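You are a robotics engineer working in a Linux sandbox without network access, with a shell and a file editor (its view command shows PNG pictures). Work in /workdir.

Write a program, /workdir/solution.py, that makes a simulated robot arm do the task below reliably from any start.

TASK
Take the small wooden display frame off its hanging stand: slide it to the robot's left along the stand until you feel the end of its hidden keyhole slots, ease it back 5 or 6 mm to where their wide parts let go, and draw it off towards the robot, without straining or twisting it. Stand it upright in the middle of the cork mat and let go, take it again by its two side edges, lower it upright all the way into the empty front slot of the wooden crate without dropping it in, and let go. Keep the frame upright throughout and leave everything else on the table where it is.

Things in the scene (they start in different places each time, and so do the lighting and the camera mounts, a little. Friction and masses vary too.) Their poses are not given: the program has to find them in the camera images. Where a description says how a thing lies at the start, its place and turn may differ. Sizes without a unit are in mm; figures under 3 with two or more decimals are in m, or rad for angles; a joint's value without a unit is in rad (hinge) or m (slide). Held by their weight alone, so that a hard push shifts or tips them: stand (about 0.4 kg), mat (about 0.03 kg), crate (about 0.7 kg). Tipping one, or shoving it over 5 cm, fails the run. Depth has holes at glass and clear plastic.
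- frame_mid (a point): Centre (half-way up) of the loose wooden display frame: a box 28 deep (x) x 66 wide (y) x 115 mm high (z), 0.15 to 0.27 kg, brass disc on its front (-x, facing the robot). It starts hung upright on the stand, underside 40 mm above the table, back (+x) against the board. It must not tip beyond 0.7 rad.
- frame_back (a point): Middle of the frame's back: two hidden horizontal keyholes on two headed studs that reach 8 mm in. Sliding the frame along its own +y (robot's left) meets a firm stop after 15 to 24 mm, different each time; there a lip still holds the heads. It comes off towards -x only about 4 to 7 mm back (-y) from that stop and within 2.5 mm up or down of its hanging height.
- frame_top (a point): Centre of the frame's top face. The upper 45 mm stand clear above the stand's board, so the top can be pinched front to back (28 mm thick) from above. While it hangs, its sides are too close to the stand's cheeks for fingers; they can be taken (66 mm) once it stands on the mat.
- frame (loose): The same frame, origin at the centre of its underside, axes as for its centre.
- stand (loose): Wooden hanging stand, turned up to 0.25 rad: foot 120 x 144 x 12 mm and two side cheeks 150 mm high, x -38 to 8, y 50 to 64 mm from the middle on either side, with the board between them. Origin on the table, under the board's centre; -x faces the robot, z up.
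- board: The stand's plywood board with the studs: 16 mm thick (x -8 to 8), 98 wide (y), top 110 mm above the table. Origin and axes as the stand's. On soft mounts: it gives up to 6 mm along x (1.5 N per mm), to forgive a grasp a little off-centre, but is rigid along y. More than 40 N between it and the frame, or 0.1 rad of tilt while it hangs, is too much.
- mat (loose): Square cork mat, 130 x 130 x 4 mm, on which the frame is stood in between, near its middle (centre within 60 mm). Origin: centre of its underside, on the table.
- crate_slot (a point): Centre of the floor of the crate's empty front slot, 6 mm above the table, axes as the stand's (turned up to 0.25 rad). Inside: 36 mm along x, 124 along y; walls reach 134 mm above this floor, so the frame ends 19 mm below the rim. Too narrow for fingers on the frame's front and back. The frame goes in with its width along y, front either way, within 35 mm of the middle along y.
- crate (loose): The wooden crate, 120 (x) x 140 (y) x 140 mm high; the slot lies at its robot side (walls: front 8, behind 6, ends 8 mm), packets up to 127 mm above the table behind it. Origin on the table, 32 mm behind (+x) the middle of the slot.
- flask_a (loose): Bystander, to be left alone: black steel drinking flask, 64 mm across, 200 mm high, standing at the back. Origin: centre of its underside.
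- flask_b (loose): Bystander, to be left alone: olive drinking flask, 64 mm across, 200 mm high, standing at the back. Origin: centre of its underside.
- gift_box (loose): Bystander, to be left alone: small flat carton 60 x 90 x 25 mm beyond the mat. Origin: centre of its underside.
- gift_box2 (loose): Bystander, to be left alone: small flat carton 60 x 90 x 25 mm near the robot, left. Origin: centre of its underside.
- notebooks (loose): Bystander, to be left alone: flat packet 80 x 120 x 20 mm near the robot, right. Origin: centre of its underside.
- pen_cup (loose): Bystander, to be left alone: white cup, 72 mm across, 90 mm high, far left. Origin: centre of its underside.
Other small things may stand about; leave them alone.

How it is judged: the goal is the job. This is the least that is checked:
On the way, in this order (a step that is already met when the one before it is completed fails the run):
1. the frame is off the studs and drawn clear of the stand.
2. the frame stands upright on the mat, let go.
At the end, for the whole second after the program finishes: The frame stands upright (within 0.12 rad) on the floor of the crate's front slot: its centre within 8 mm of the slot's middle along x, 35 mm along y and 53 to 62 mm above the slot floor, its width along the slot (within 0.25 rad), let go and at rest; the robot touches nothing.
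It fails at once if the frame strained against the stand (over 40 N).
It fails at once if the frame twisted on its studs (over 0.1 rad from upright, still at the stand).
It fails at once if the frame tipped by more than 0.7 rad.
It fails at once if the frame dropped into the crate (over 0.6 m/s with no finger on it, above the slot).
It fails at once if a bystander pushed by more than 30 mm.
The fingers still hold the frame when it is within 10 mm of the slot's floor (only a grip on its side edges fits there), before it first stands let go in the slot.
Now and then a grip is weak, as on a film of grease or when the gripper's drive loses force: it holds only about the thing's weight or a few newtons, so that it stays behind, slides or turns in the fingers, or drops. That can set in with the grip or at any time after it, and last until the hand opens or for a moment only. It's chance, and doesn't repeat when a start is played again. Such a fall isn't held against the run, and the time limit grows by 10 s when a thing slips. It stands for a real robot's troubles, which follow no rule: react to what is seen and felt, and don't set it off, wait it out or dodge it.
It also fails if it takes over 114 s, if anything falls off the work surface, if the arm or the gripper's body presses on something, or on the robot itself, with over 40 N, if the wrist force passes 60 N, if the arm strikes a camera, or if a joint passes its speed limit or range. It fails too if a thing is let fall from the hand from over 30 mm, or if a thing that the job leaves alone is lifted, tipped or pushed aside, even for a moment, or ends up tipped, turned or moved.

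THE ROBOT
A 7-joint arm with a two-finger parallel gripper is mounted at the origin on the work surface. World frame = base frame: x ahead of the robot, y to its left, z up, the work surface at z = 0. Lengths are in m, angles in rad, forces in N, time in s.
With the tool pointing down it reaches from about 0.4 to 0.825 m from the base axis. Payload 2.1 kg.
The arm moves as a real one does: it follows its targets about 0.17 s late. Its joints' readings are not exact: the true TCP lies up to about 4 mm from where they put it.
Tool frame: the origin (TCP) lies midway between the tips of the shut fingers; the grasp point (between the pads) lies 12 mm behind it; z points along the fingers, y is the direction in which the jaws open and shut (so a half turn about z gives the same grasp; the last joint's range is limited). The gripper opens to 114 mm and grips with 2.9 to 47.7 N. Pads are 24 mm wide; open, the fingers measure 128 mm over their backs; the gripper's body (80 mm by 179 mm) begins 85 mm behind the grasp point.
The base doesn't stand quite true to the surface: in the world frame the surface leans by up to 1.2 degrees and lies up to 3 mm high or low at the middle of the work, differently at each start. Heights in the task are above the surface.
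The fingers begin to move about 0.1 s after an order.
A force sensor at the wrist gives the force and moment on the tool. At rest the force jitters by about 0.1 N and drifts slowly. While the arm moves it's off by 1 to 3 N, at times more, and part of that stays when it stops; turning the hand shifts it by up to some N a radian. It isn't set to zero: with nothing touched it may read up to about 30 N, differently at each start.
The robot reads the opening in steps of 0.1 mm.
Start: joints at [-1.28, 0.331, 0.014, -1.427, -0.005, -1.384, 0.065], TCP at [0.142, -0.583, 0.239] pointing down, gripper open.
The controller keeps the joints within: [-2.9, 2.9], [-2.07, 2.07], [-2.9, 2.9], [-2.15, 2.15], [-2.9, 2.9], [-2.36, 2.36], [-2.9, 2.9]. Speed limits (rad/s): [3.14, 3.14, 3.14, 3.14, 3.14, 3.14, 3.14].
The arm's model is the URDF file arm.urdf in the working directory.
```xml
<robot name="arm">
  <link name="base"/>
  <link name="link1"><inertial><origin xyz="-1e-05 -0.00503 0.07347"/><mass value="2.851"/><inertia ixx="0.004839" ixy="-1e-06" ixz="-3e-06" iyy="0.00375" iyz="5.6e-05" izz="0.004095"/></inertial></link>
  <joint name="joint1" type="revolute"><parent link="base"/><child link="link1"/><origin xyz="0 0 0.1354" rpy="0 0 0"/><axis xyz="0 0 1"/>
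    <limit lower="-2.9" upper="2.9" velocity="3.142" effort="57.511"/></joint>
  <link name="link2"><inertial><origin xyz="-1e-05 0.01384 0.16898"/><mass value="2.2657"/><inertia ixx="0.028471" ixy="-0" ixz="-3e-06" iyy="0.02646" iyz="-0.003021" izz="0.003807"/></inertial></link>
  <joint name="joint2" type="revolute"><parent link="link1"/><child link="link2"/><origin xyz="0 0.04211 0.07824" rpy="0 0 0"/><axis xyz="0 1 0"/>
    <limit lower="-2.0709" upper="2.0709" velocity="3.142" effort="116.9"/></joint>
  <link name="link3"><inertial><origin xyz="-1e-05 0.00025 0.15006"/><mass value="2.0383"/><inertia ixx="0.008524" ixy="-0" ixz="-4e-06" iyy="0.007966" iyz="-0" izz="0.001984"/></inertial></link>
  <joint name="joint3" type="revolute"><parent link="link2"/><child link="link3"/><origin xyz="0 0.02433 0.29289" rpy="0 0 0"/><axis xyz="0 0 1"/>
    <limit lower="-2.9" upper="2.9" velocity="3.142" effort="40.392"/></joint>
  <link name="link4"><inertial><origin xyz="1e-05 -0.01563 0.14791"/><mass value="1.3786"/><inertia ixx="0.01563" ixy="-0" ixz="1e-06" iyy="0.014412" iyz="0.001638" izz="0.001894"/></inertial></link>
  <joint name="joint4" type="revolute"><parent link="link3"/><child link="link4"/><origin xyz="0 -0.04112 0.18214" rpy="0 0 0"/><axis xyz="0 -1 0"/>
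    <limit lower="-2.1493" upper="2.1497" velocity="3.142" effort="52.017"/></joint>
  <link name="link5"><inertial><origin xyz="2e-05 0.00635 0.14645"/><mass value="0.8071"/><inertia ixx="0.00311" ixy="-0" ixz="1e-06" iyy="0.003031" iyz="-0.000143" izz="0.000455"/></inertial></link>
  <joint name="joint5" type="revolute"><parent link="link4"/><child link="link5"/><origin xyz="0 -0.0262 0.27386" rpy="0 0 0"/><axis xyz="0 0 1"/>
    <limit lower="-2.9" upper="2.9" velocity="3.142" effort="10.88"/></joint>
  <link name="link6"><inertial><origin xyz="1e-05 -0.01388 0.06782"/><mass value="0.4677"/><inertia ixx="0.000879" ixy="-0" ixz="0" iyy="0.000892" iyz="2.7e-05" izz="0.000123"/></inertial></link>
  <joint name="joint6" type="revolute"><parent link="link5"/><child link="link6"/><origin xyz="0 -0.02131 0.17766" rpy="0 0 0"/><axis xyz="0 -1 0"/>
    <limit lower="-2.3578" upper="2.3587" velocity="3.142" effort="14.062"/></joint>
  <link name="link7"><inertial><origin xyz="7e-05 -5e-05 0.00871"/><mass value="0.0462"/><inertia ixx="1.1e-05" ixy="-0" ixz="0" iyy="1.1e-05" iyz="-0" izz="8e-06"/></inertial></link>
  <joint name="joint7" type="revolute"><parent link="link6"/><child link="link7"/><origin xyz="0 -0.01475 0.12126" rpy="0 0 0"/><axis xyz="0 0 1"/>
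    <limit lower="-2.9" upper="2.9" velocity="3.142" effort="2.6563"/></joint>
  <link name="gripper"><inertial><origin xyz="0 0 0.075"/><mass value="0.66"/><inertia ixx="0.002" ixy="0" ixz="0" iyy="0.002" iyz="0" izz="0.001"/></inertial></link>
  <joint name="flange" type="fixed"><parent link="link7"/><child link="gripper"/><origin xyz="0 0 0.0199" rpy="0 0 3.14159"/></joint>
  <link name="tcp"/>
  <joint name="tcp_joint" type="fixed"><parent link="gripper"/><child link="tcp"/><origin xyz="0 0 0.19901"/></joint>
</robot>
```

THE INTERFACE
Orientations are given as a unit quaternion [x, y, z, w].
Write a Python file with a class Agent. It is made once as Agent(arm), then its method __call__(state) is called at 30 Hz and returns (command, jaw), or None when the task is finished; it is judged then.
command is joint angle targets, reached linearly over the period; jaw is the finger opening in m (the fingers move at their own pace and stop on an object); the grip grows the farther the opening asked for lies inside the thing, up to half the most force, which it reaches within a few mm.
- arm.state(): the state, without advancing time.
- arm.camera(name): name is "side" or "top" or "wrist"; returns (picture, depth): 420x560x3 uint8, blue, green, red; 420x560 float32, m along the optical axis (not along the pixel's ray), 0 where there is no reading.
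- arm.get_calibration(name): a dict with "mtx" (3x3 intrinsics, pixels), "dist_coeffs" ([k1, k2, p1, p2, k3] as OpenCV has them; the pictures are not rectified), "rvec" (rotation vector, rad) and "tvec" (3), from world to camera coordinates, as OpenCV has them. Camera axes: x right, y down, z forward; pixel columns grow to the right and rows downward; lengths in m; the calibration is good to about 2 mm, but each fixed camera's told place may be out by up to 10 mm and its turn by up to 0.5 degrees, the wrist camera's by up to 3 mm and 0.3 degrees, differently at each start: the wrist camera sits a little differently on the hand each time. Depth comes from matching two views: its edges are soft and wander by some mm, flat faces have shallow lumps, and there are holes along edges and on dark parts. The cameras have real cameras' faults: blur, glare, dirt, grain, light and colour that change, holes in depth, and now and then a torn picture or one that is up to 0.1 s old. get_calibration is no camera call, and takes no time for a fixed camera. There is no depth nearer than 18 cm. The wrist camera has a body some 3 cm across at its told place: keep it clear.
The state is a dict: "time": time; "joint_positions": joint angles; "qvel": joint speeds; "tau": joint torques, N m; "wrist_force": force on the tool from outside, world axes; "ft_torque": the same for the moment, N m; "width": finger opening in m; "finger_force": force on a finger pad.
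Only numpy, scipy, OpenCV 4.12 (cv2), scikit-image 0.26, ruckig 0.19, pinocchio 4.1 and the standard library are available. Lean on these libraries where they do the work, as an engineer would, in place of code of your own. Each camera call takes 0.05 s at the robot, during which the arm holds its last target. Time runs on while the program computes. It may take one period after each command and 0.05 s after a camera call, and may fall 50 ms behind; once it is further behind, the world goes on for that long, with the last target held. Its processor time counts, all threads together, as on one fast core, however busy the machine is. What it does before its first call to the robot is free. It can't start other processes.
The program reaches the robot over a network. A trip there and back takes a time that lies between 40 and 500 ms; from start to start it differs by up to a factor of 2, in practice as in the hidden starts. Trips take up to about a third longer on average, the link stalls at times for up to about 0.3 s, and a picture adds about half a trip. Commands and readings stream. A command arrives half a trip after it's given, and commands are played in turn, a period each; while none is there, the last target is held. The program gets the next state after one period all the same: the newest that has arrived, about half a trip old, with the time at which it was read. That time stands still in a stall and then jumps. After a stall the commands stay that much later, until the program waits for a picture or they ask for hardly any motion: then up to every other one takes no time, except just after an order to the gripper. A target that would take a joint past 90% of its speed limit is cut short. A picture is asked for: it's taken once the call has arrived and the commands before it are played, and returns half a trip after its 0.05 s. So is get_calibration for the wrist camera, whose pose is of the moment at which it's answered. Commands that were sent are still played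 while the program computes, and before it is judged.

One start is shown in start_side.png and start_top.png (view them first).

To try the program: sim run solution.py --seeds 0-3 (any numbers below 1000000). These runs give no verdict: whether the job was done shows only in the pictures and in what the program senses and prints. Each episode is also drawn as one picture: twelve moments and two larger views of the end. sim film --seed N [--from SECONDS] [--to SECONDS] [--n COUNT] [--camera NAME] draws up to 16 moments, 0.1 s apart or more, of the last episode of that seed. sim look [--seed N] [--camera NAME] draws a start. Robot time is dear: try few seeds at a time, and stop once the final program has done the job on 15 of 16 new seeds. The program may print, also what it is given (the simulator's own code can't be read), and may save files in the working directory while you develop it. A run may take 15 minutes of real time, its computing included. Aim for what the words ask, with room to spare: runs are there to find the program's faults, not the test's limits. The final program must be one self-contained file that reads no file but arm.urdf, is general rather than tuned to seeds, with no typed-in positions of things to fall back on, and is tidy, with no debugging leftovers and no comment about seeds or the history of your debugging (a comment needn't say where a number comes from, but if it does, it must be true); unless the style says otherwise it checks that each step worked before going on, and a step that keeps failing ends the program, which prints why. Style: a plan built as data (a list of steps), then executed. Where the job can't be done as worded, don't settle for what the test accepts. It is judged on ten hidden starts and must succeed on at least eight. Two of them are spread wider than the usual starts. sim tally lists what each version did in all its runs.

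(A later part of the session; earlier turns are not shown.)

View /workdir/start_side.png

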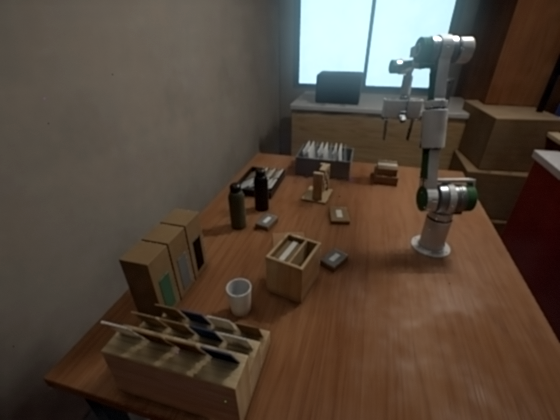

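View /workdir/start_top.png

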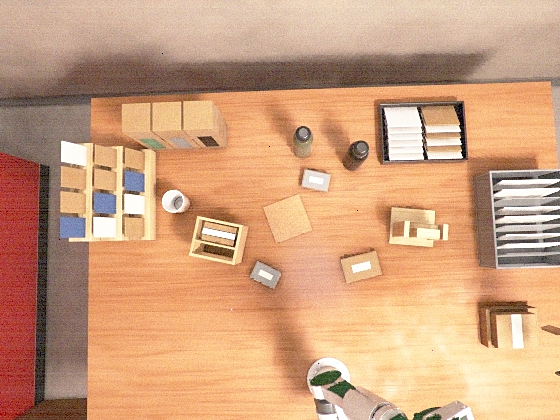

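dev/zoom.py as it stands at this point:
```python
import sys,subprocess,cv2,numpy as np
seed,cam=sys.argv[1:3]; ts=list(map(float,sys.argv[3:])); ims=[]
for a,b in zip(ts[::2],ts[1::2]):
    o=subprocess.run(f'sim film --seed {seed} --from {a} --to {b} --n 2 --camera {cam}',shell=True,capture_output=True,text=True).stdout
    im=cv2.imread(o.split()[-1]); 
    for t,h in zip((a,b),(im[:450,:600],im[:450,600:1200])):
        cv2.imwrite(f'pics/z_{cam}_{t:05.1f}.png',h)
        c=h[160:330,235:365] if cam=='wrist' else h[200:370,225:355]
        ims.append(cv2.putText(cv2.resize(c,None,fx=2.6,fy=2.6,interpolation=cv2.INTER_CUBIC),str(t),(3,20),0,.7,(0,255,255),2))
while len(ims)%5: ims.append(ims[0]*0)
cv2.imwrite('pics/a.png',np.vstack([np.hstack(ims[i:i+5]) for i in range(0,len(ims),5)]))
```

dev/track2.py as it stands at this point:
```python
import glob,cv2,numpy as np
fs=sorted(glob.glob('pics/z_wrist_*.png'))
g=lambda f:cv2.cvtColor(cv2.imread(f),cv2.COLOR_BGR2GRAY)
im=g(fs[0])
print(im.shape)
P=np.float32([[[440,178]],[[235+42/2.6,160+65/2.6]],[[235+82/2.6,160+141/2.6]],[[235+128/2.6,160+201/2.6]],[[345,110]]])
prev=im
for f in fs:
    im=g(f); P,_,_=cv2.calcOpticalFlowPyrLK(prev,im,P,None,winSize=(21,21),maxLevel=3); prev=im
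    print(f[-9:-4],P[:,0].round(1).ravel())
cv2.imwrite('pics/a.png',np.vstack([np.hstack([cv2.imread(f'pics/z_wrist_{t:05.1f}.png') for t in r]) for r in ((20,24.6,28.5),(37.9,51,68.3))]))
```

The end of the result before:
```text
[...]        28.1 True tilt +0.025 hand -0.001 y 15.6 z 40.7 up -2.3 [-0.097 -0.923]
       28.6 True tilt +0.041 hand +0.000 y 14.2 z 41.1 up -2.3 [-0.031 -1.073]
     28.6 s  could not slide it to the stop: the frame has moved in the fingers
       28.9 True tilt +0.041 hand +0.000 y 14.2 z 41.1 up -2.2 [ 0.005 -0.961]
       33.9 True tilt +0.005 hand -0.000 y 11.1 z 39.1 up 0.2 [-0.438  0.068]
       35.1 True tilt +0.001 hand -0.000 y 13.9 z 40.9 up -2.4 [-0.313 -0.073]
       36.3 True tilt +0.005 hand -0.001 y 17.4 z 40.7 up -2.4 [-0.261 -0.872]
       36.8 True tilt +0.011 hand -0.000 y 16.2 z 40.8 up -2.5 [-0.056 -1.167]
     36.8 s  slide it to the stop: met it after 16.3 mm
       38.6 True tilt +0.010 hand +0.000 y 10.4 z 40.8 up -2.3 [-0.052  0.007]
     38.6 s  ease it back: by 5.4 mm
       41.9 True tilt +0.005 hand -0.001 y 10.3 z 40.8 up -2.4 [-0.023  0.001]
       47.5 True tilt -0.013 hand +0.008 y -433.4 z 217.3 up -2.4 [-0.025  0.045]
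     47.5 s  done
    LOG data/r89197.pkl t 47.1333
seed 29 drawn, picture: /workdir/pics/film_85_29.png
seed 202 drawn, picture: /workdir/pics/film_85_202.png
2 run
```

```bash
cd /workdir && (cat solution.py dev/logwrap.py; echo "GREASE=[]; GOFF=0.0"; cat dev/grease.py; echo "
FAULTS=[('ease it back',1.0,'weak')]
_d=Job.draw_off; _n=[0]
def draw(self):
    _n[0]+=1
    if _n[0]==1:
        yield from self.robot.nudge(-4*MM*self.stand[:3,0],.004); raise StepFailed('injected')
    yield from _d(self)
PLAN[7]=PLAN[7]._replace(action=draw); PLAN[9:]=[]"; sed 's/_call/_call2/g; s/-45 if/-22 if/' dev/inject.py) > dev/try.py; sim run dev/try.py --seeds 43
```

```text
seed 43: stopped at 0.00 s: the program stopped with an error, or used up its computing time (0.0 s)
  peaks (forces smoothed over 0.04 s; joint_speed as a share of its limit): {'wrist_N': 0.0, 'joint_speed': 0.0}
  printed:
    Traceback (most recent call last):
      File "/workdir/dev/try.py", line 1173, in <module>
        _call2=Agent.__call2__
               ^^^^^^^^^^^^^^^
    AttributeError: type object 'Agent' has no attribute '__call2__'. Did you mean: '__call__'?
1 run
```

```bash
cd /workdir && sed -i 's/__call2__/__call__/g' dev/try.py; sim run dev/try.py --seeds 43
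```

```text
seed 43: ran (47.57 s, 0.92 s of it while the program computed)
  peaks (forces smoothed over 0.04 s; joint_speed as a share of its limit): {'wrist_N': 2.46, 'joint_speed': 0.71}
  printed:
       22.0 True tilt +0.006 hand -0.000 y 14.5 z 40.8 up -1.8 [-0.046 -0.06 ]
       23.3 True tilt +0.002 hand +0.000 y 16.9 z 40.8 up -1.9 [-0.731 -0.258]
       24.6 True tilt +0.004 hand -0.001 y 18.0 z 40.8 up -1.8 [-0.688 -0.765]
       25.6 True tilt +0.004 hand -0.000 y 18.2 z 40.8 up -1.8 [-0.167 -1.375]
     25.6 s  slide it to the stop: met it after 17.4 mm
    INJECT weak ease it back 26.625
       28.0 True tilt -0.001 hand +0.000 y 12.2 z 40.8 up -1.7 [-0.015 -0.056]
     28.0 s  ease it back: by 4.9 mm
     29.1 s  could not draw it off: injected
       30.7 True tilt +0.004 hand -0.000 y 12.4 z 40.8 up -1.8 [ 0.003 -0.073]
       33.6 True tilt +0.004 hand -0.000 y 12.3 z 39.3 up 0.1 [-0.127  0.018]
       34.9 True tilt -0.001 hand +0.000 y 15.6 z 40.7 up -1.9 [-0.227 -0.396]
       36.1 True tilt +0.006 hand -0.001 y 17.2 z 40.8 up -1.9 [-0.788 -0.653]
       36.8 True tilt +0.007 hand -0.000 y 16.9 z 40.8 up -2.2 [-0.564 -1.269]
     36.8 s  slide it to the stop: met it after 16.5 mm
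       39.1 True tilt -0.006 hand +0.000 y 11.6 z 40.8 up -1.7 [-0.192  0.022]
     39.1 s  ease it back: by 5.3 mm
       42.6 True tilt -0.000 hand -0.000 y 11.2 z 40.8 up -1.7 [-0.025 -0.044]
       46.1 True tilt +0.001 hand +0.000 y -202.5 z 38.9 up -1.8 [-0.169 -0.1  ]
     46.1 s  done
    LOG data/r13730.pkl t 45.6083
seed 43 drawn, picture: /workdir/pics/film_87_43.png
1 run
```

```bash
cd /workdir && awk 'length>120' solution.py; python - <<'E'
import ast,re
s=open('solution.py').read(); t=ast.parse(s)
names=set()
for n in ast.walk(t):
    if isinstance(n,(ast.FunctionDef,ast.ClassDef)): names.add(n.name)
    if isinstance(n,ast.Name) and n.id.isupper(): names.add(n.id)
    if isinstance(n,ast.alias): names.add((n.asname or n.name))
print([n for n in names if len(re.findall(r'\b'+n+r'\b',s))<2])
E
grep -n -i "seed\|dbg\|todo" solution.py; sed -n '/def regrip_on_stand/,/def put_back/p' solution.py; cp solution.py dev/solution_v22.py; sim run solution.py --seeds 300-303 | grep -v drawn; sim tally | tail -1
```

```text
['__call__', 'Agent']
392:        start, seed = self.q, self.q.copy()
393:        seed[0] = np.arctan2(T[1, 3], T[0, 3])
394:        seed[6] = np.clip(seed[0] - yaw_of(T), -2.8, 2.8)
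395:        way = self.kinematics.inverse(T, seed) - start
    def regrip_on_stand(self):
        """Put the frame back against the board and grip it afresh, with the hand upright above its middle.

        The fingers open only a little, since a frame let go at the wide part of its keyholes falls off.
        """
        robot = self.robot
        if robot.held is None:
            return (yield from self.search())
        gap = HANG_X + 0.5 * MM - (inv(self.stand) @ self.held_pose())[0, 3]
        if gap > 0:
            yield from robot.nudge(gap * self.stand[:3, 0], 0.005, lambda: self.side_load()[0] < -0.6)
        yield from self.untwist()
        x, y = (inv(self.stand) @ self.held_pose())[0, 3], self.on_stand()[1, 3]
        yield from robot.release(THICK + 7 * MM)
        pinch = hand(0, 0, GRIP_Z, -QUARTER)
        yield from robot.line(self.stand @ pose(x, y, HANG_Z) @ pinch, 0.02)
        yield from robot.settle()
        sag = 0.9 * MM if y - self.at_start > 7 * MM else 0.0  # it rests lower where the slots may be wide
        self.in_hand, self.as_gripped = inv(pinch) @ pose(z=-sag), None
        yield from robot.grip(THICK)
        if self.update_in_hand((yield from robot.look())):
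            yield from self.straighten()
        return Job.slide_to_stop

    def untwist(self):
        """Take back the travel that has turned the frame in a slippery grip: let go askew, it swings further."""
        self.update_in_hand((yield from self.robot.look()))
        twist = self.on_stand()[1, 2]
        if abs(twist) > 0.015:
            yield from self.move_left(-twist * TWIST_LEVER)

    def straighten(self):
        """Turn the frame upright about its middle, and ease off any hard press on the board."""
        middle = pose(z=TALL / 2)
        now = inv(self.stand) @ self.held_pose() @ middle
        relief = max(-self.side_load()[0] - 0.4, 0.0) / BOARD_STIFFNESS
        if abs(now[1, 2]) > 0.015 or relief > 0.3 * MM:
            x, y, z = now[:3, 3]
            droop = (y - self.at_start) * now[1, 2]  # askew, it hangs with its middle lower than at the studs
            self.in_hand = self.as_gripped = self.in_hand @ pose(z=-droop)
            yield from self.carry(self.stand @ pose(x - relief, y - 1 * MM, z + 1 * MM) @ inv(middle), 0.008)
            yield from self.robot.settle(2e-3)

    def put_back(self):
seed 300: ran (63.24 s, 0.89 s of it while the program computed)
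  peaks (forces smoothed over 0.04 s; joint_speed as a share of its limit): {'wrist_N': 10.21, 'joint_speed': 0.73}
  printed:
     26.9 s  slide it to the stop: met it after 23.3 mm
     28.7 s  ease it back: by 5.9 mm
     42.7 s  see it stand there: 0 mm from the middle
     59.1 s  lower it into the slot: felt the floor +0.0 mm from where expected
     61.9 s  let go: it stands at x -0.1, y -0.3 mm from the slot's middle
     61.9 s  done
seed 301: ran (69.33 s, 0.88 s of it while the program computed)
  peaks (forces smoothed over 0.04 s; joint_speed as a share of its limit): {'wrist_N': 11.75, 'joint_speed': 0.73}
  printed:
     30.2 s  slide it to the stop: met it after 23.7 mm
     32.2 s  ease it back: by 5.7 mm
     48.4 s  see it stand there: 0 mm from the middle
     64.9 s  lower it into the slot: felt the floor +0.1 mm from where expected
     67.9 s  let go: it stands at x -0.4, y -1.0 mm from the slot's middle
     67.9 s  done
seed 302: ran (96.32 s, 0.87 s of it while the program computed)
  peaks (forces smoothed over 0.04 s; joint_speed as a share of its limit): {'wrist_N': 12.06, 'joint_speed': 0.74}
  printed:
     28.3 s  could not slide it to the stop: the frame has moved in the fingers
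     37.1 s  slide it to the stop: met it after 24.6 mm
     40.0 s  ease it back: by 5.4 mm
     42.5 s  could not draw it off: the studs still hold the frame
     57.8 s  slide it to the stop: met it after 24.9 mm
     61.9 s  ease it back: by 5.5 mm
     76.2 s  see it stand there: 1 mm from the middle
     92.1 s  lower it into the slot: felt the floor -0.0 mm from where expected
     94.9 s  let go: it stands at x -0.1, y -0.3 mm from the slot's middle
     94.9 s  done
seed 303: ran (76.5 s, 0.85 s of it while the program computed)
  peaks (forces smoothed over 0.04 s; joint_speed as a share of its limit): {'wrist_N': 10.3, 'joint_speed': 0.73}
  printed:
     26.8 s  could not slide it to the stop: the frame has moved in the fingers
     34.7 s  slide it to the stop: met it after 22.4 mm
     42.0 s  ease it back: by 5.7 mm
     57.0 s  see it stand there: 0 mm from the middle
     72.4 s  lower it into the slot: felt the floor -0.0 mm from where expected
     75.1 s  let go: it stands at x -0.2, y -0.9 mm from the slot's middle
     75.1 s  done
4 run
version 27, solution.py as it stands: 4 runs, on seeds 300-303; peak wrist force 12 N, highest fall 0 mm, largest shift of a thing to be left alone 0 mm
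```

```bash
cd /workdir && rm pics/z_wrist_*; python dev/zoom.py 302 wrist 22 25 26.5 28.3 29.5 31 33 35 37.1 40 42.5 44.5 46.5 48.5 50.5 52.5 55 57.8 60 61.9; cp pics/a.png pics/b.png; python dev/track2.py 2>/dev/null | head -24; rm pics/z_wrist_*; python dev/zoom.py 303 wrist 21 24 25.5 26.8 28 29.5 31 33 34.7 36 37.5 39 40.5 42;  cp pics/a.png pics/c.png;  python dev/track2.py 2>/dev/null | head -24
```

View /workdir/pics/b.png

View /workdir/pics/c.png

```text
(450, 600)
022.0 [440.  178.  251.2 185.  266.5 214.2 284.2 237.3 345.  110. ]
025.0 [441.1 173.9 251.1 180.6 266.5 206.8 284.3 237.2 345.9 103.3]
026.5 [442.1 170.3 251.  177.9 266.5 202.1 284.3 237.2 346.9  95.7]
028.3 [442.6 168.  250.9 176.8 266.3 200.3 284.2 237.5 346.9  91.6]
029.5 [442.7 167.9 251.  176.3 266.6 199.7 284.2 237.8 347.9  87.3]
031.0 [442.3 170.  251.2 178.  266.7 202.3 284.2 237.6 347.9  88.3]
033.0 [440.9 172.  250.5 179.8 265.6 205.3 284.7 237.2 346.9  86. ]
035.0 [441.3 169.6 251.1 178.3 266.5 202.3 284.7 237.1 347.9  79.2]
037.1 [442.1 168.6 251.2 178.2 266.5 202.3 284.8 237.1 347.9  82.1]
040.0 [441.4 173.4 251.6 181.9 266.6 208.7 284.8 237.1 347.9  93.7]
042.5 [438.3 173.9 249.7 182.1 264.5 209.  284.8 237.1 338.3 124.9]
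044.5 [439.5 174.2 251.3 182.4 266.8 209.5 284.8 237.2 341.  126.2]
046.5 [441.4 175.9 252.9 185.1 269.2 214.2 286.8 237.3 342.8 131.4]
048.5 [440.1 175.  250.8 184.3 266.6 213.5 284.7 237.4 341.  129.6]
050.5 [439.6 172.  250.7 180.7 266.8 207.6 284.8 237.3 341.6 123.1]
052.5 [439.6 172.  250.7 180.6 266.8 207.6 284.8 237.3 341.6 123.1]
055.0 [440.5 171.9 251.5 180.6 267.1 207.2 284.8 237.3 341.9 123. ]
057.8 [441.5 167.5 251.1 178.5 266.5 203.3 284.8 237.3 342.3 115.8]
060.0 [440.3 172.1 251.3 182.3 266.9 210.2 284.8 237.3 341.6 122.9]
061.9 [440.3 171.7 251.4 181.9 266.9 209.1 284.8 237.3 341.7 121.5]
(450, 600)
021.0 [440.  178.  251.2 185.  266.5 214.2 284.2 237.3 345.  110. ]
024.0 [441.3 174.8 251.4 178.6 266.4 196.3 284.5 236.9 361.8  92.7]
025.5 [441.5 174.8 251.4 176.4 266.3 192.9 284.5 236.8 368.5  87.6]
026.8 [441.7 174.7 251.3 174.6 266.3 189.6 284.5 236.8 369.   87.9]
028.0 [441.5 174.7 251.1 174.9 265.9 190.5 284.5 236.8 368.9  87.7]
029.5 [441.2 174.6 251.4 176.4 266.4 192.8 283.1 233.7 368.9  87.7]
031.0 [441.4 174.7 251.2 178.8 266.5 196.6 285.3 235.5 368.3  93.9]
033.0 [441.2 174.8 251.4 176.7 266.1 193.  285.4 235.5 367.2  90.7]
034.7 [441.1 174.7 251.2 176.4 265.8 192.9 285.3 235.5 367.5  90.7]
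036.0 [441.3 174.6 251.3 175.9 266.6 193.2 285.3 235.5 367.3  90.5]
037.5 [441.2 174.7 250.9 180.5 265.8 199.4 285.3 235.4 360.7  95.2]
039.0 [441.2 174.7 250.9 180.5 265.8 199.4 285.3 235.5 360.7  95.2]
040.5 [441.2 174.7 250.9 180.5 265.8 199.4 285.3 235.4 360.7  95.2]
042.0 [440.5 177.1 251.4 179.7 266.6 198.  285.3 235.4 360.7  95.3]
```

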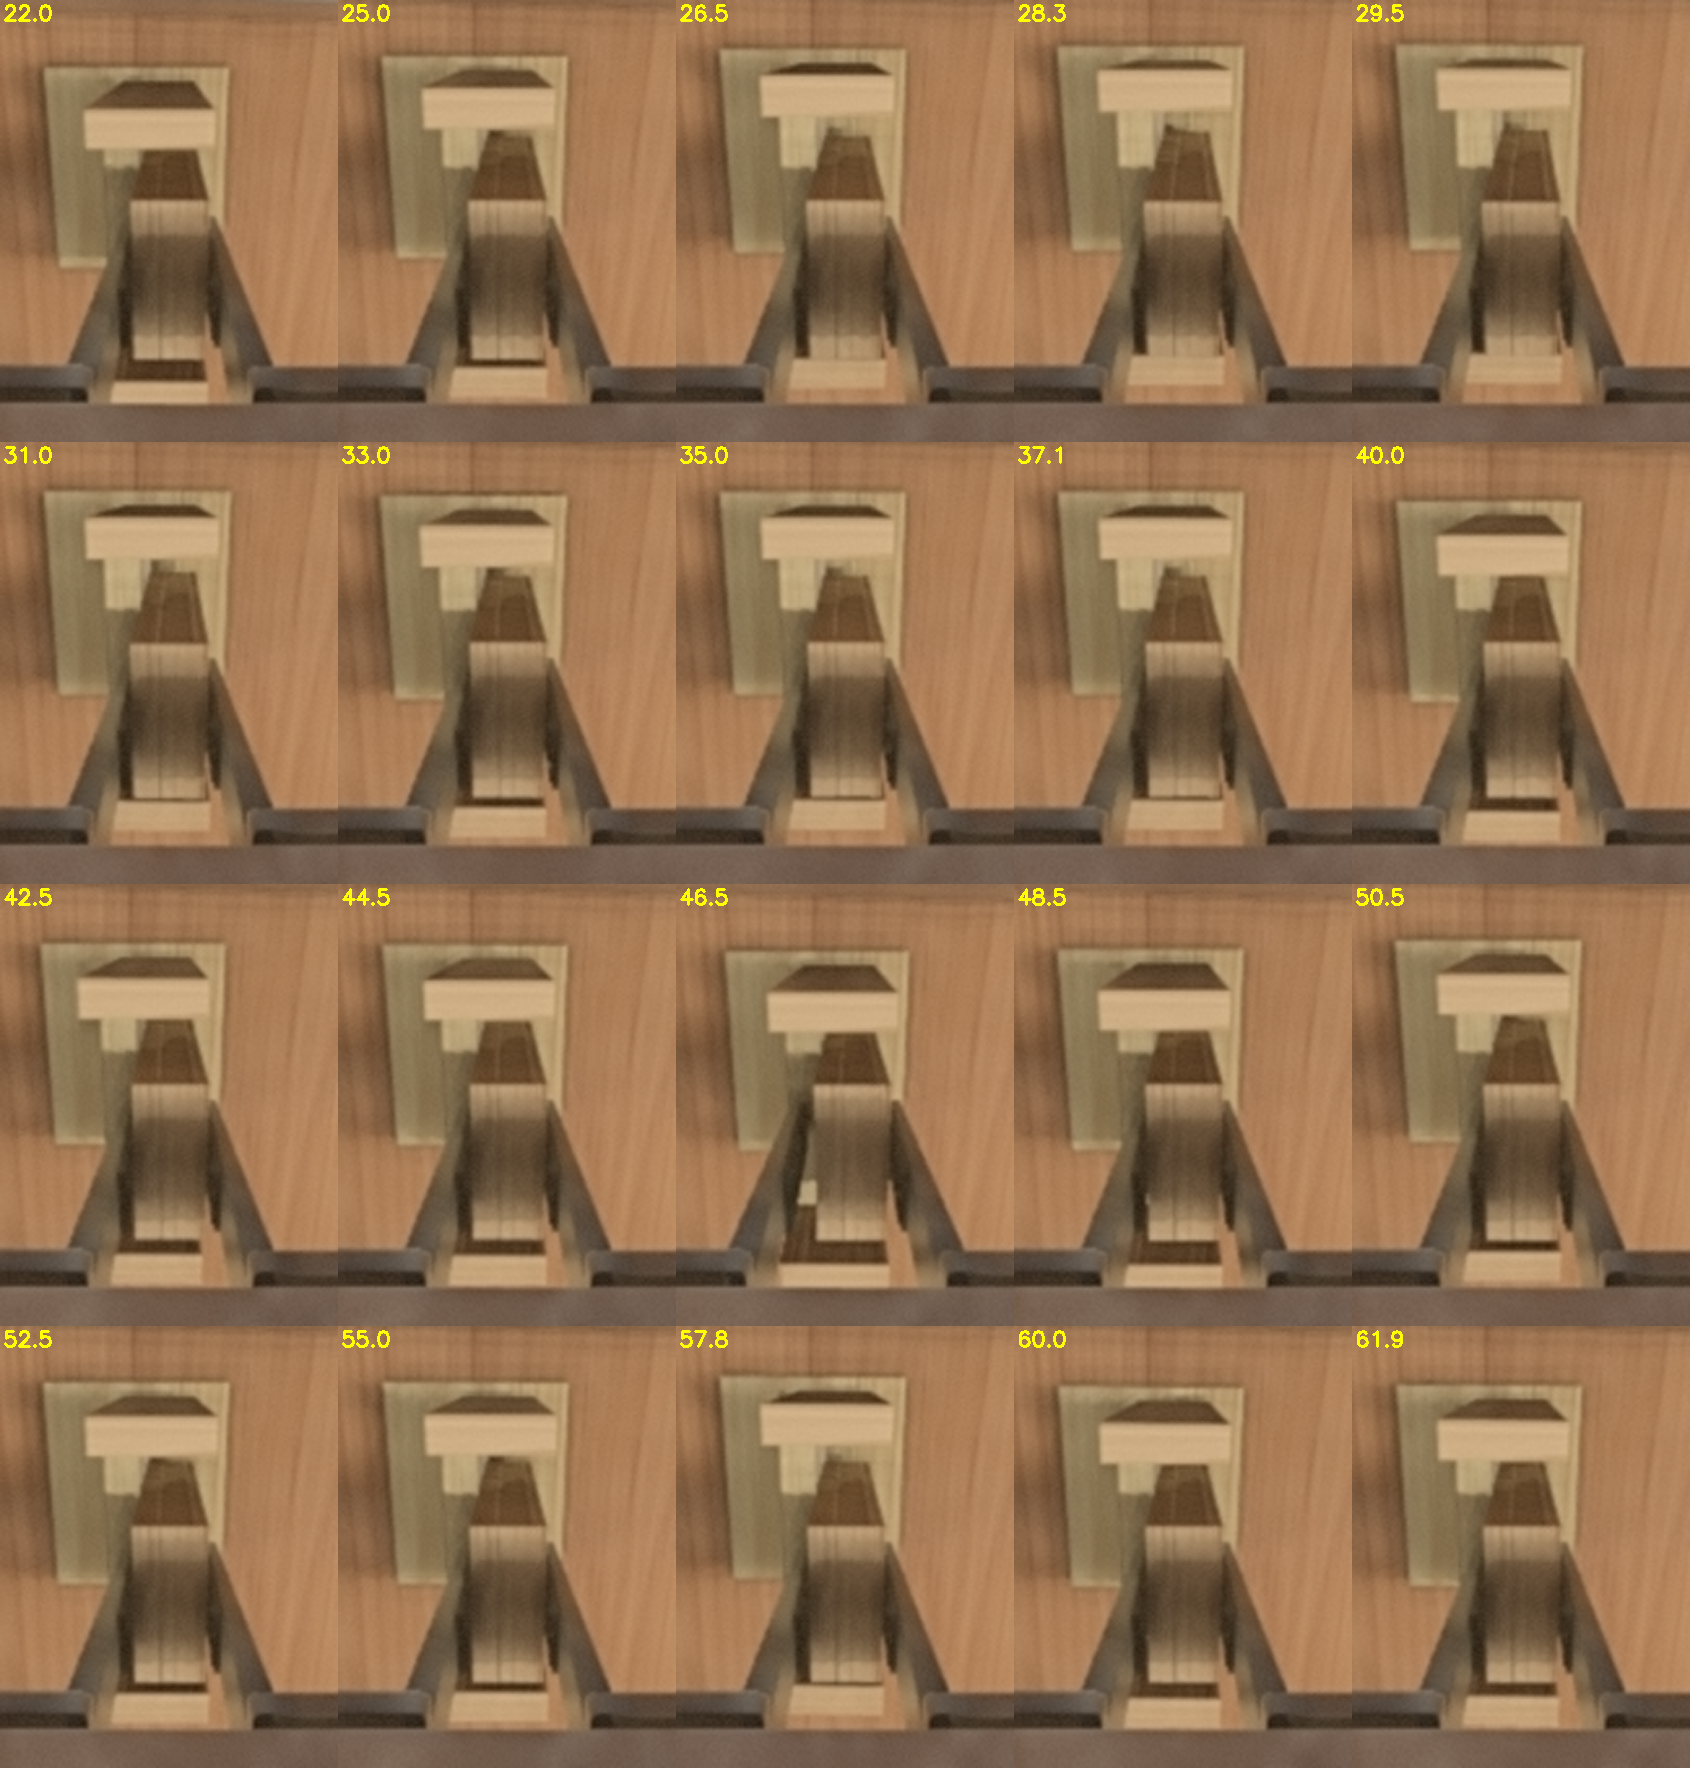

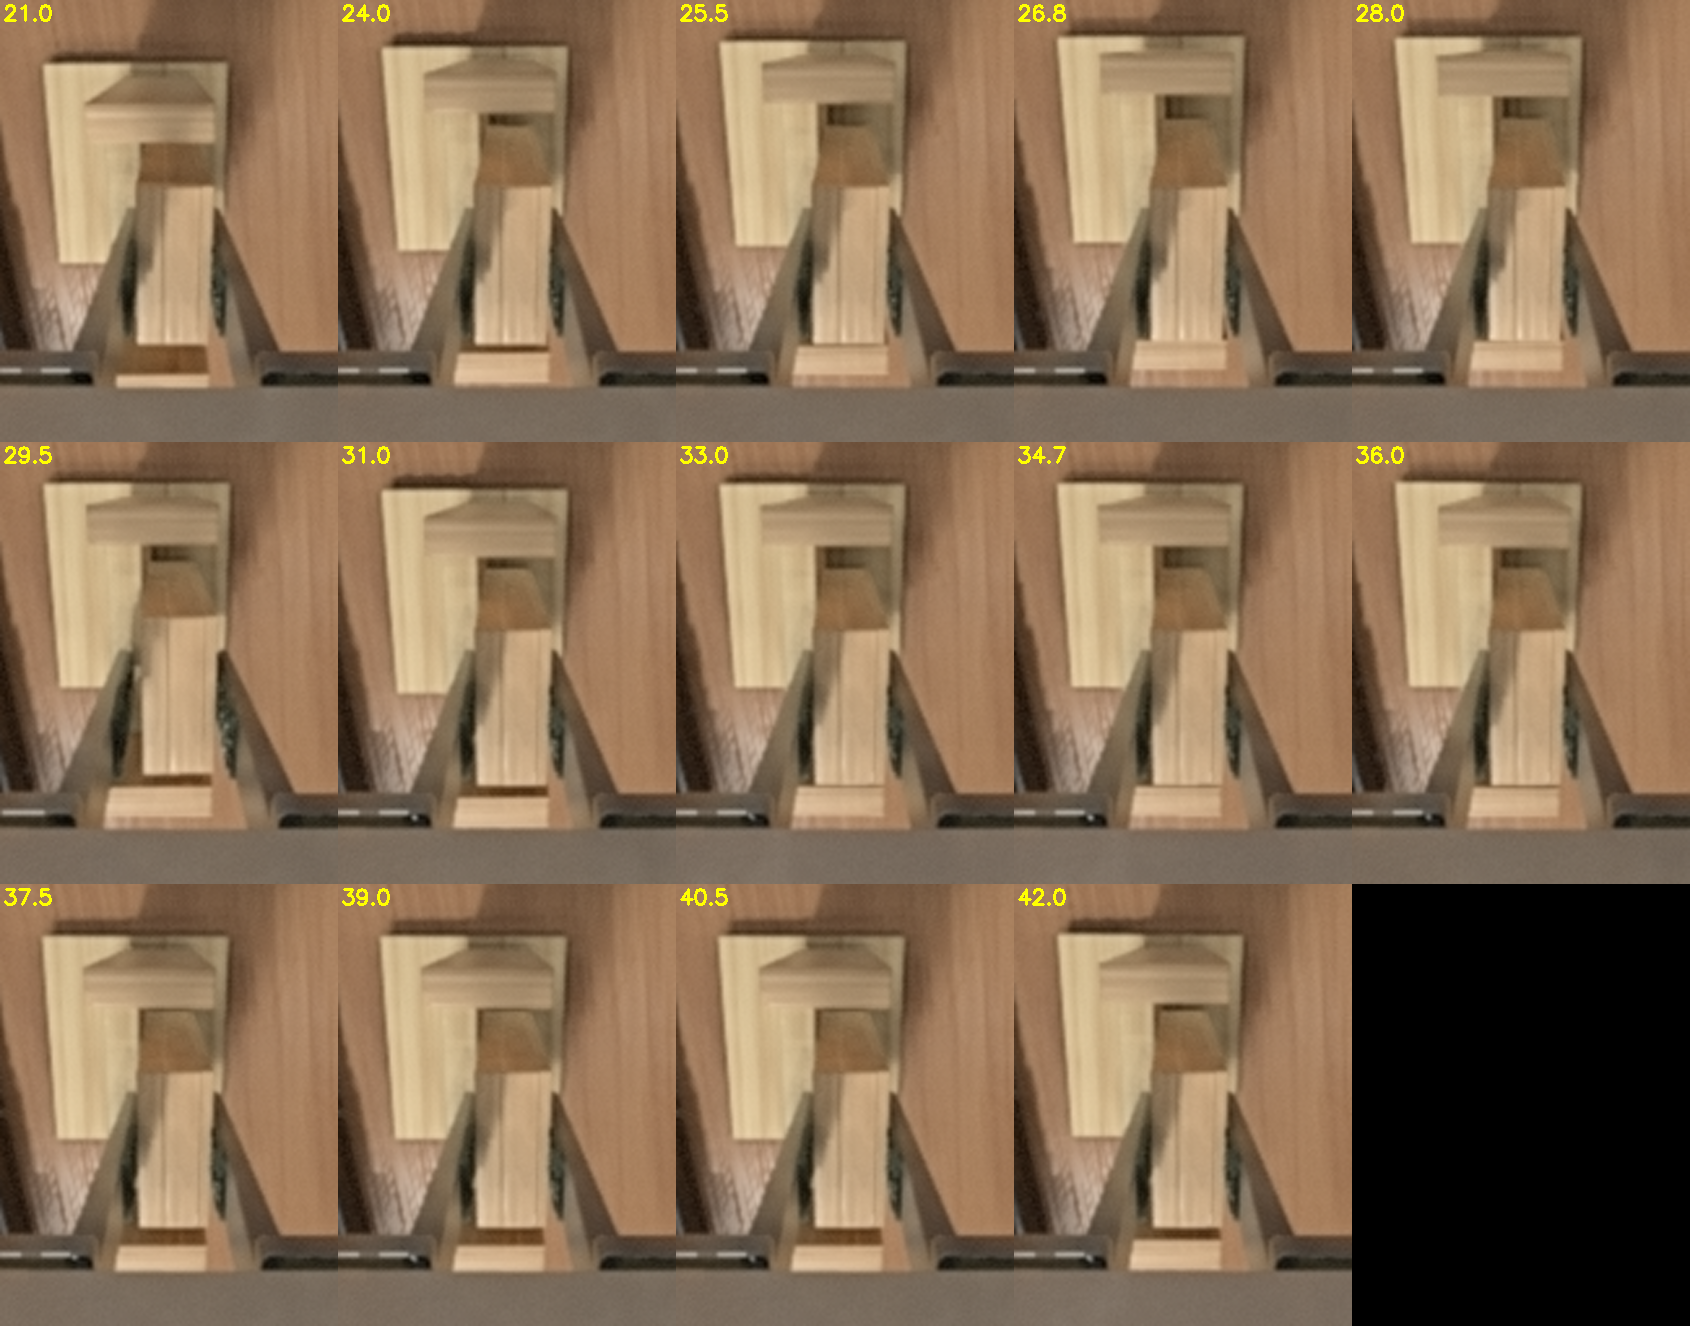

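```bash
cd /workdir && sim run solution.py --seeds 304-309 | grep -v "peaks\|printed"; sim tally | tail -1
```

```text
seed 304: ran (78.28 s, 0.92 s of it while the program computed)
     26.7 s  could not slide it to the stop: the frame has moved in the fingers
     36.5 s  slide it to the stop: met it after 23.0 mm
     43.5 s  ease it back: by 5.2 mm
     58.2 s  see it stand there: 1 mm from the middle
     74.2 s  lower it into the slot: felt the floor +0.2 mm from where expected
     76.8 s  let go: it stands at x -0.3, y -0.1 mm from the slot's middle
     76.8 s  done
seed 305: ran (65.94 s, 0.88 s of it while the program computed)
     25.8 s  slide it to the stop: met it after 20.0 mm
     27.7 s  ease it back: by 6.0 mm
     46.1 s  see it stand there: 1 mm from the middle
     62.0 s  lower it into the slot: felt the floor -0.1 mm from where expected
     64.6 s  let go: it stands at x -0.3, y -0.7 mm from the slot's middle
     64.6 s  done
seed 306: ran (68.23 s, 0.88 s of it while the program computed)
     20.2 s  could not slide it to the stop: the grip went weak
     22.8 s  could not slide it to the stop: the grip went weak
     33.2 s  slide it to the stop: met it after 23.8 mm
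     34.9 s  ease it back: by 5.3 mm
     50.0 s  see it stand there: 1 mm from the middle
     64.4 s  lower it into the slot: felt the floor +4.0 mm from where expected
     66.8 s  let go: it stands at x -0.3, y -0.9 mm from the slot's middle
     66.8 s  done
seed 307: ran (64.81 s, 0.89 s of it while the program computed)
     26.1 s  slide it to the stop: met it after 20.9 mm
     28.8 s  ease it back: by 5.6 mm
     44.4 s  see it stand there: 1 mm from the middle
     60.5 s  lower it into the slot: felt the floor +0.1 mm from where expected
     63.4 s  let go: it stands at x -0.3, y -0.0 mm from the slot's middle
     63.4 s  done
seed 308: ran (63.66 s, 0.82 s of it while the program computed)
     24.8 s  slide it to the stop: met it after 18.9 mm
     27.6 s  ease it back: by 5.8 mm
     43.7 s  see it stand there: 1 mm from the middle
     59.4 s  lower it into the slot: felt the floor -0.0 mm from where expected
     62.2 s  let go: it stands at x -0.1, y -0.9 mm from the slot's middle
     62.2 s  done
seed 309: ran (65.74 s, 0.86 s of it while the program computed)
     27.3 s  slide it to the stop: met it after 24.2 mm
     30.1 s  ease it back: by 5.6 mm
     45.0 s  see it stand there: 1 mm from the middle
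     61.5 s  lower it into the slot: felt the floor -0.1 mm from where expected
     64.3 s  let go: it stands at x -0.1, y -0.4 mm from the slot's middle
     64.3 s  done
seed 304 drawn, picture: /workdir/pics/film_97_304.png
seed 305 drawn, picture: /workdir/pics/film_97_305.png
seed 306 drawn, picture: /workdir/pics/film_97_306.png
seed 307 drawn, picture: /workdir/pics/film_97_307.png
seed 308 drawn, picture: /workdir/pics/film_97_308.png
seed 309 drawn, picture: /workdir/pics/film_97_309.png
6 run
version 27, solution.py as it stands: 10 runs, on seeds 300-309; peak wrist force 12 N, highest fall 0 mm, largest shift of a thing to be left alone 0 mm
```

```bash
cd /workdir && sim run solution.py --seeds 310-315 | grep -v "peaks\|printed"; sim tally | tail -1
```

```text
seed 310: ran (62.23 s, 0.89 s of it while the program computed)
     25.0 s  slide it to the stop: met it after 24.3 mm
     27.8 s  ease it back: by 6.1 mm
     42.3 s  see it stand there: 1 mm from the middle
     58.2 s  lower it into the slot: felt the floor -0.1 mm from where expected
     60.8 s  let go: it stands at x -0.4, y -0.5 mm from the slot's middle
     60.8 s  done
seed 311: ran (72.73 s, 0.95 s of it while the program computed)
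     23.9 s  slide it to the stop: met it after 19.9 mm
     26.0 s  ease it back: by 5.1 mm
     40.7 s  see it stand there: 1 mm from the middle
     45.6 s  could not lift it: the frame has moved in the fingers
     68.9 s  lower it into the slot: felt the floor -0.1 mm from where expected
     71.3 s  let go: it stands at x -0.4, y -0.6 mm from the slot's middle
     71.3 s  done
seed 312: ran (62.4 s, 0.87 s of it while the program computed)
     25.6 s  slide it to the stop: met it after 24.6 mm
     28.6 s  ease it back: by 5.9 mm
     43.3 s  see it stand there: 0 mm from the middle
     58.5 s  lower it into the slot: felt the floor +4.7 mm from where expected
     61.0 s  let go: it stands at x -0.2, y -0.9 mm from the slot's middle
     61.0 s  done
seed 313: ran (60.97 s, 0.92 s of it while the program computed)
     23.3 s  slide it to the stop: met it after 19.0 mm
     25.2 s  ease it back: by 5.7 mm
     40.5 s  see it stand there: 0 mm from the middle
     56.8 s  lower it into the slot: felt the floor +0.0 mm from where expected
     59.6 s  let go: it stands at x -0.5, y -0.4 mm from the slot's middle
     59.6 s  done
seed 314: ran (62.03 s, 0.82 s of it while the program computed)
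     26.1 s  slide it to the stop: met it after 22.0 mm
     28.1 s  ease it back: by 4.9 mm
     42.6 s  see it stand there: 2 mm from the middle
     58.2 s  lower it into the slot: felt the floor +0.2 mm from where expected
     60.7 s  let go: it stands at x -0.0, y -1.1 mm from the slot's middle
     60.7 s  done
seed 315: ran (70.04 s, 0.82 s of it while the program computed)
     19.3 s  could not slide it to the stop: the grip went weak
     31.2 s  slide it to the stop: met it after 24.5 mm
     33.4 s  ease it back: by 5.3 mm
     49.4 s  see it stand there: 2 mm from the middle
     65.7 s  lower it into the slot: felt the floor +0.1 mm from where expected
     68.6 s  let go: it stands at x -0.1, y -0.2 mm from the slot's middle
     68.6 s  done
seed 310 drawn, picture: /workdir/pics/film_103_310.png
seed 311 drawn, picture: /workdir/pics/film_103_311.png
seed 312 drawn, picture: /workdir/pics/film_103_312.png
seed 313 drawn, picture: /workdir/pics/film_103_313.png
seed 314 drawn, picture: /workdir/pics/film_103_314.png
seed 315 drawn, picture: /workdir/pics/film_103_315.png
6 run
version 27, solution.py as it stands: 16 runs, on seeds 300-315; peak wrist force 12 N, highest fall 0 mm, largest shift of a thing to be left alone 0 mm
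```

```bash
cd /workdir && python - <<'E'
import glob,cv2,numpy as np,subprocess
ends=[];diffs=[]
for s in range(300,316):
    im=cv2.imread(sorted(glob.glob(f'pics/film_*_{s}.png'))[-1])
    ends.append(cv2.putText(cv2.resize(im[820:960,220:380],None,fx=2.2,fy=2.2,interpolation=cv2.INTER_CUBIC),str(s),(3,20),0,.7,(0,255,255),2))
    o=subprocess.run(f'sim film --seed {s} --from 0 --to 200 --n 2 --camera top',shell=True,capture_output=True,text=True).stdout
    t=cv2.imread(o.split()[-1]); a,b=[cv2.cvtColor(x,cv2.COLOR_BGR2GRAY) for x in (t[:450,:600],t[:450,600:1200])]
    diffs.append(cv2.putText(cv2.resize(np.dstack([a,a,b])[130:340,130:480],None,fx=1.35,fy=1.35,interpolation=cv2.INTER_CUBIC),str(s),(3,20),0,.7,(0,255,255),2))
for n,l in (('a',ends),('b',diffs)): cv2.imwrite(f'pics/{n}.png',np.vstack([np.hstack(l[i:i+4]) for i in range(0,16,4)]))
E
cmp solution.py dev/solution_v22.py && echo same
```

View /workdir/pics/a.png

View /workdir/pics/b.png

```text
same
```

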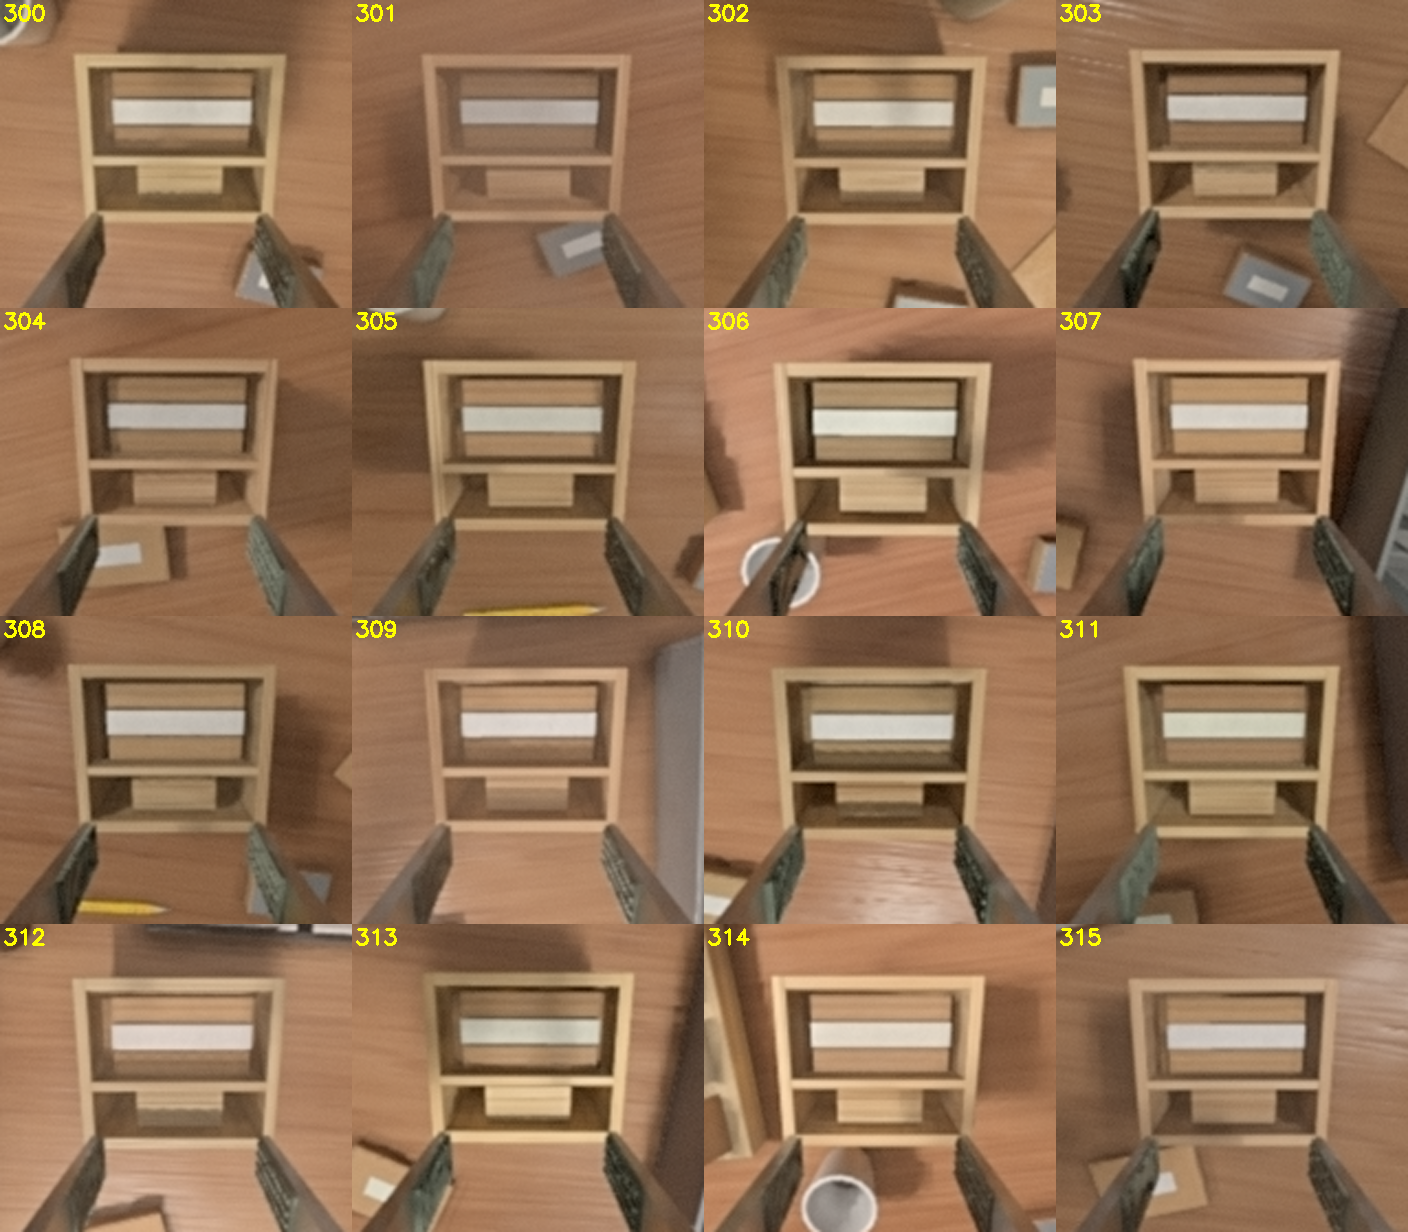

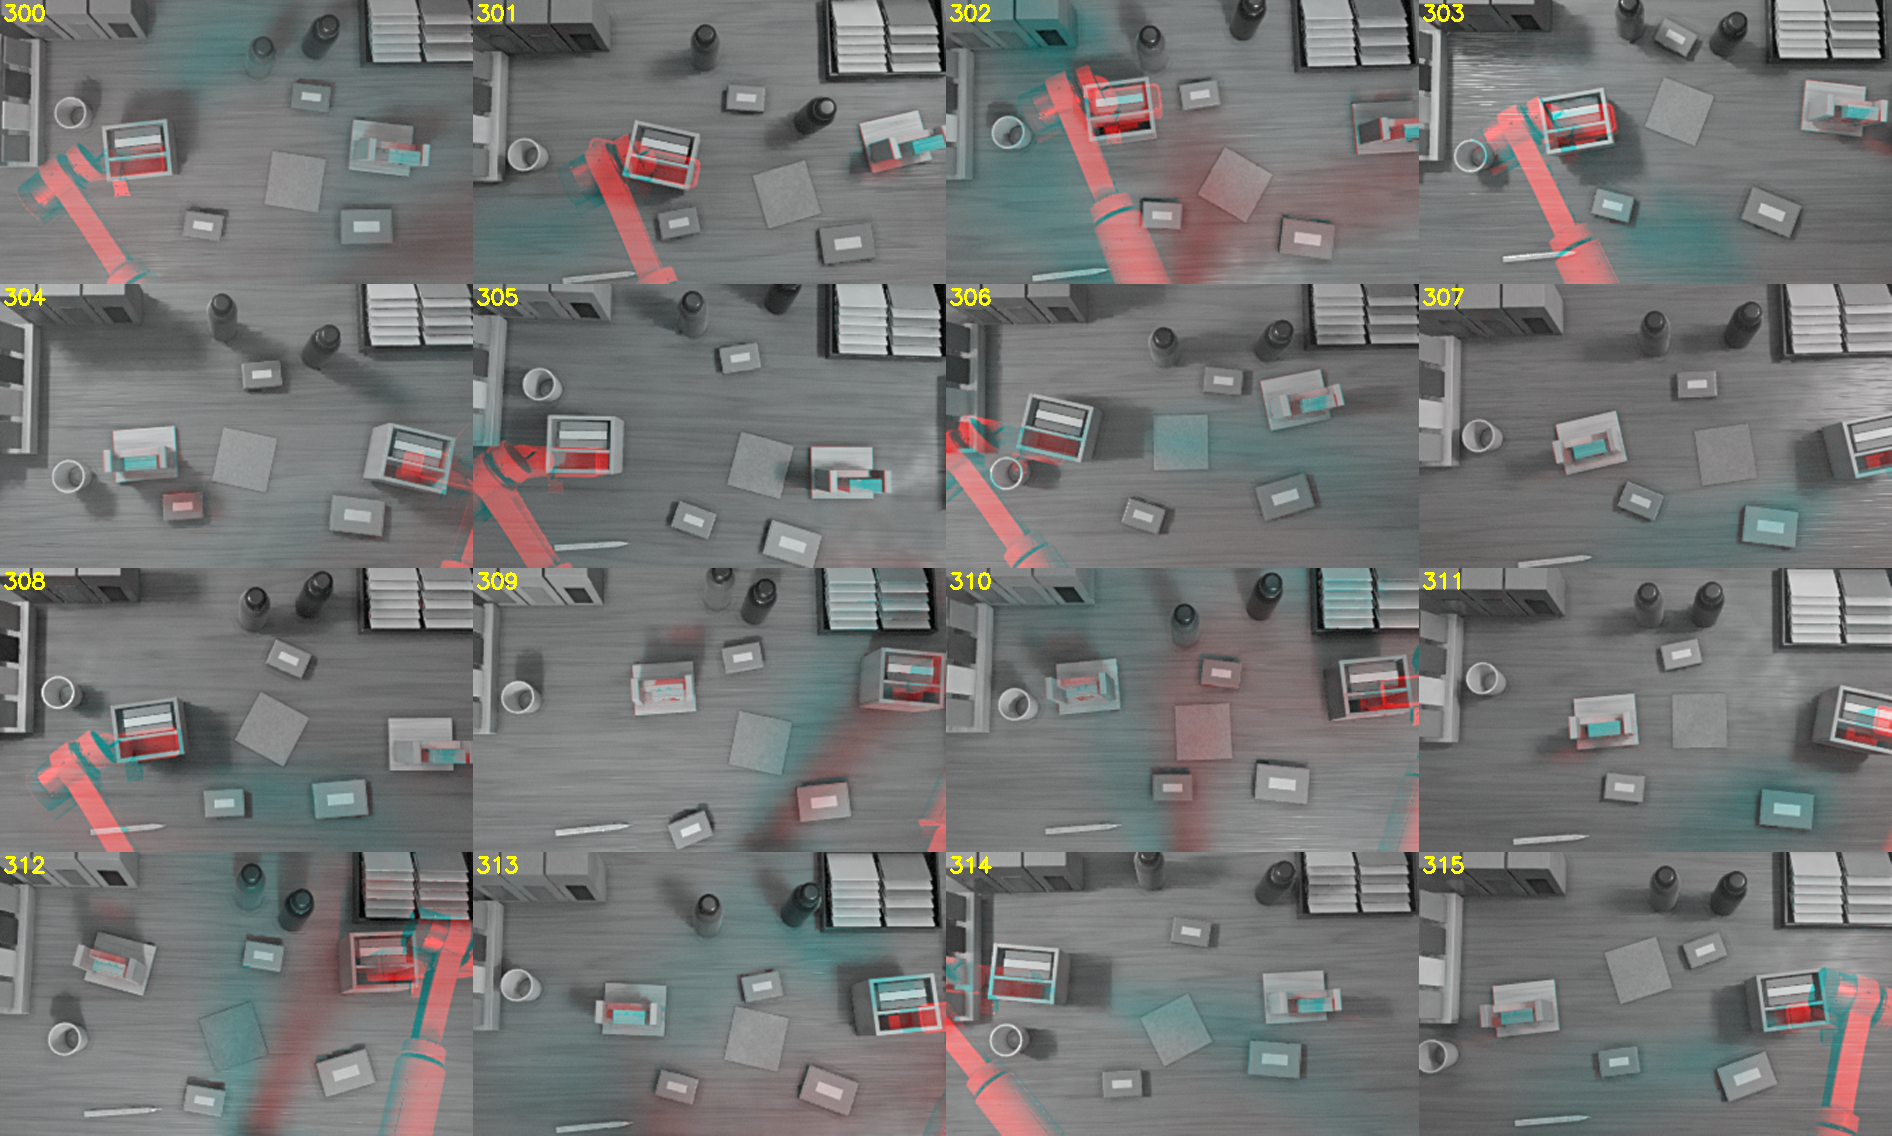

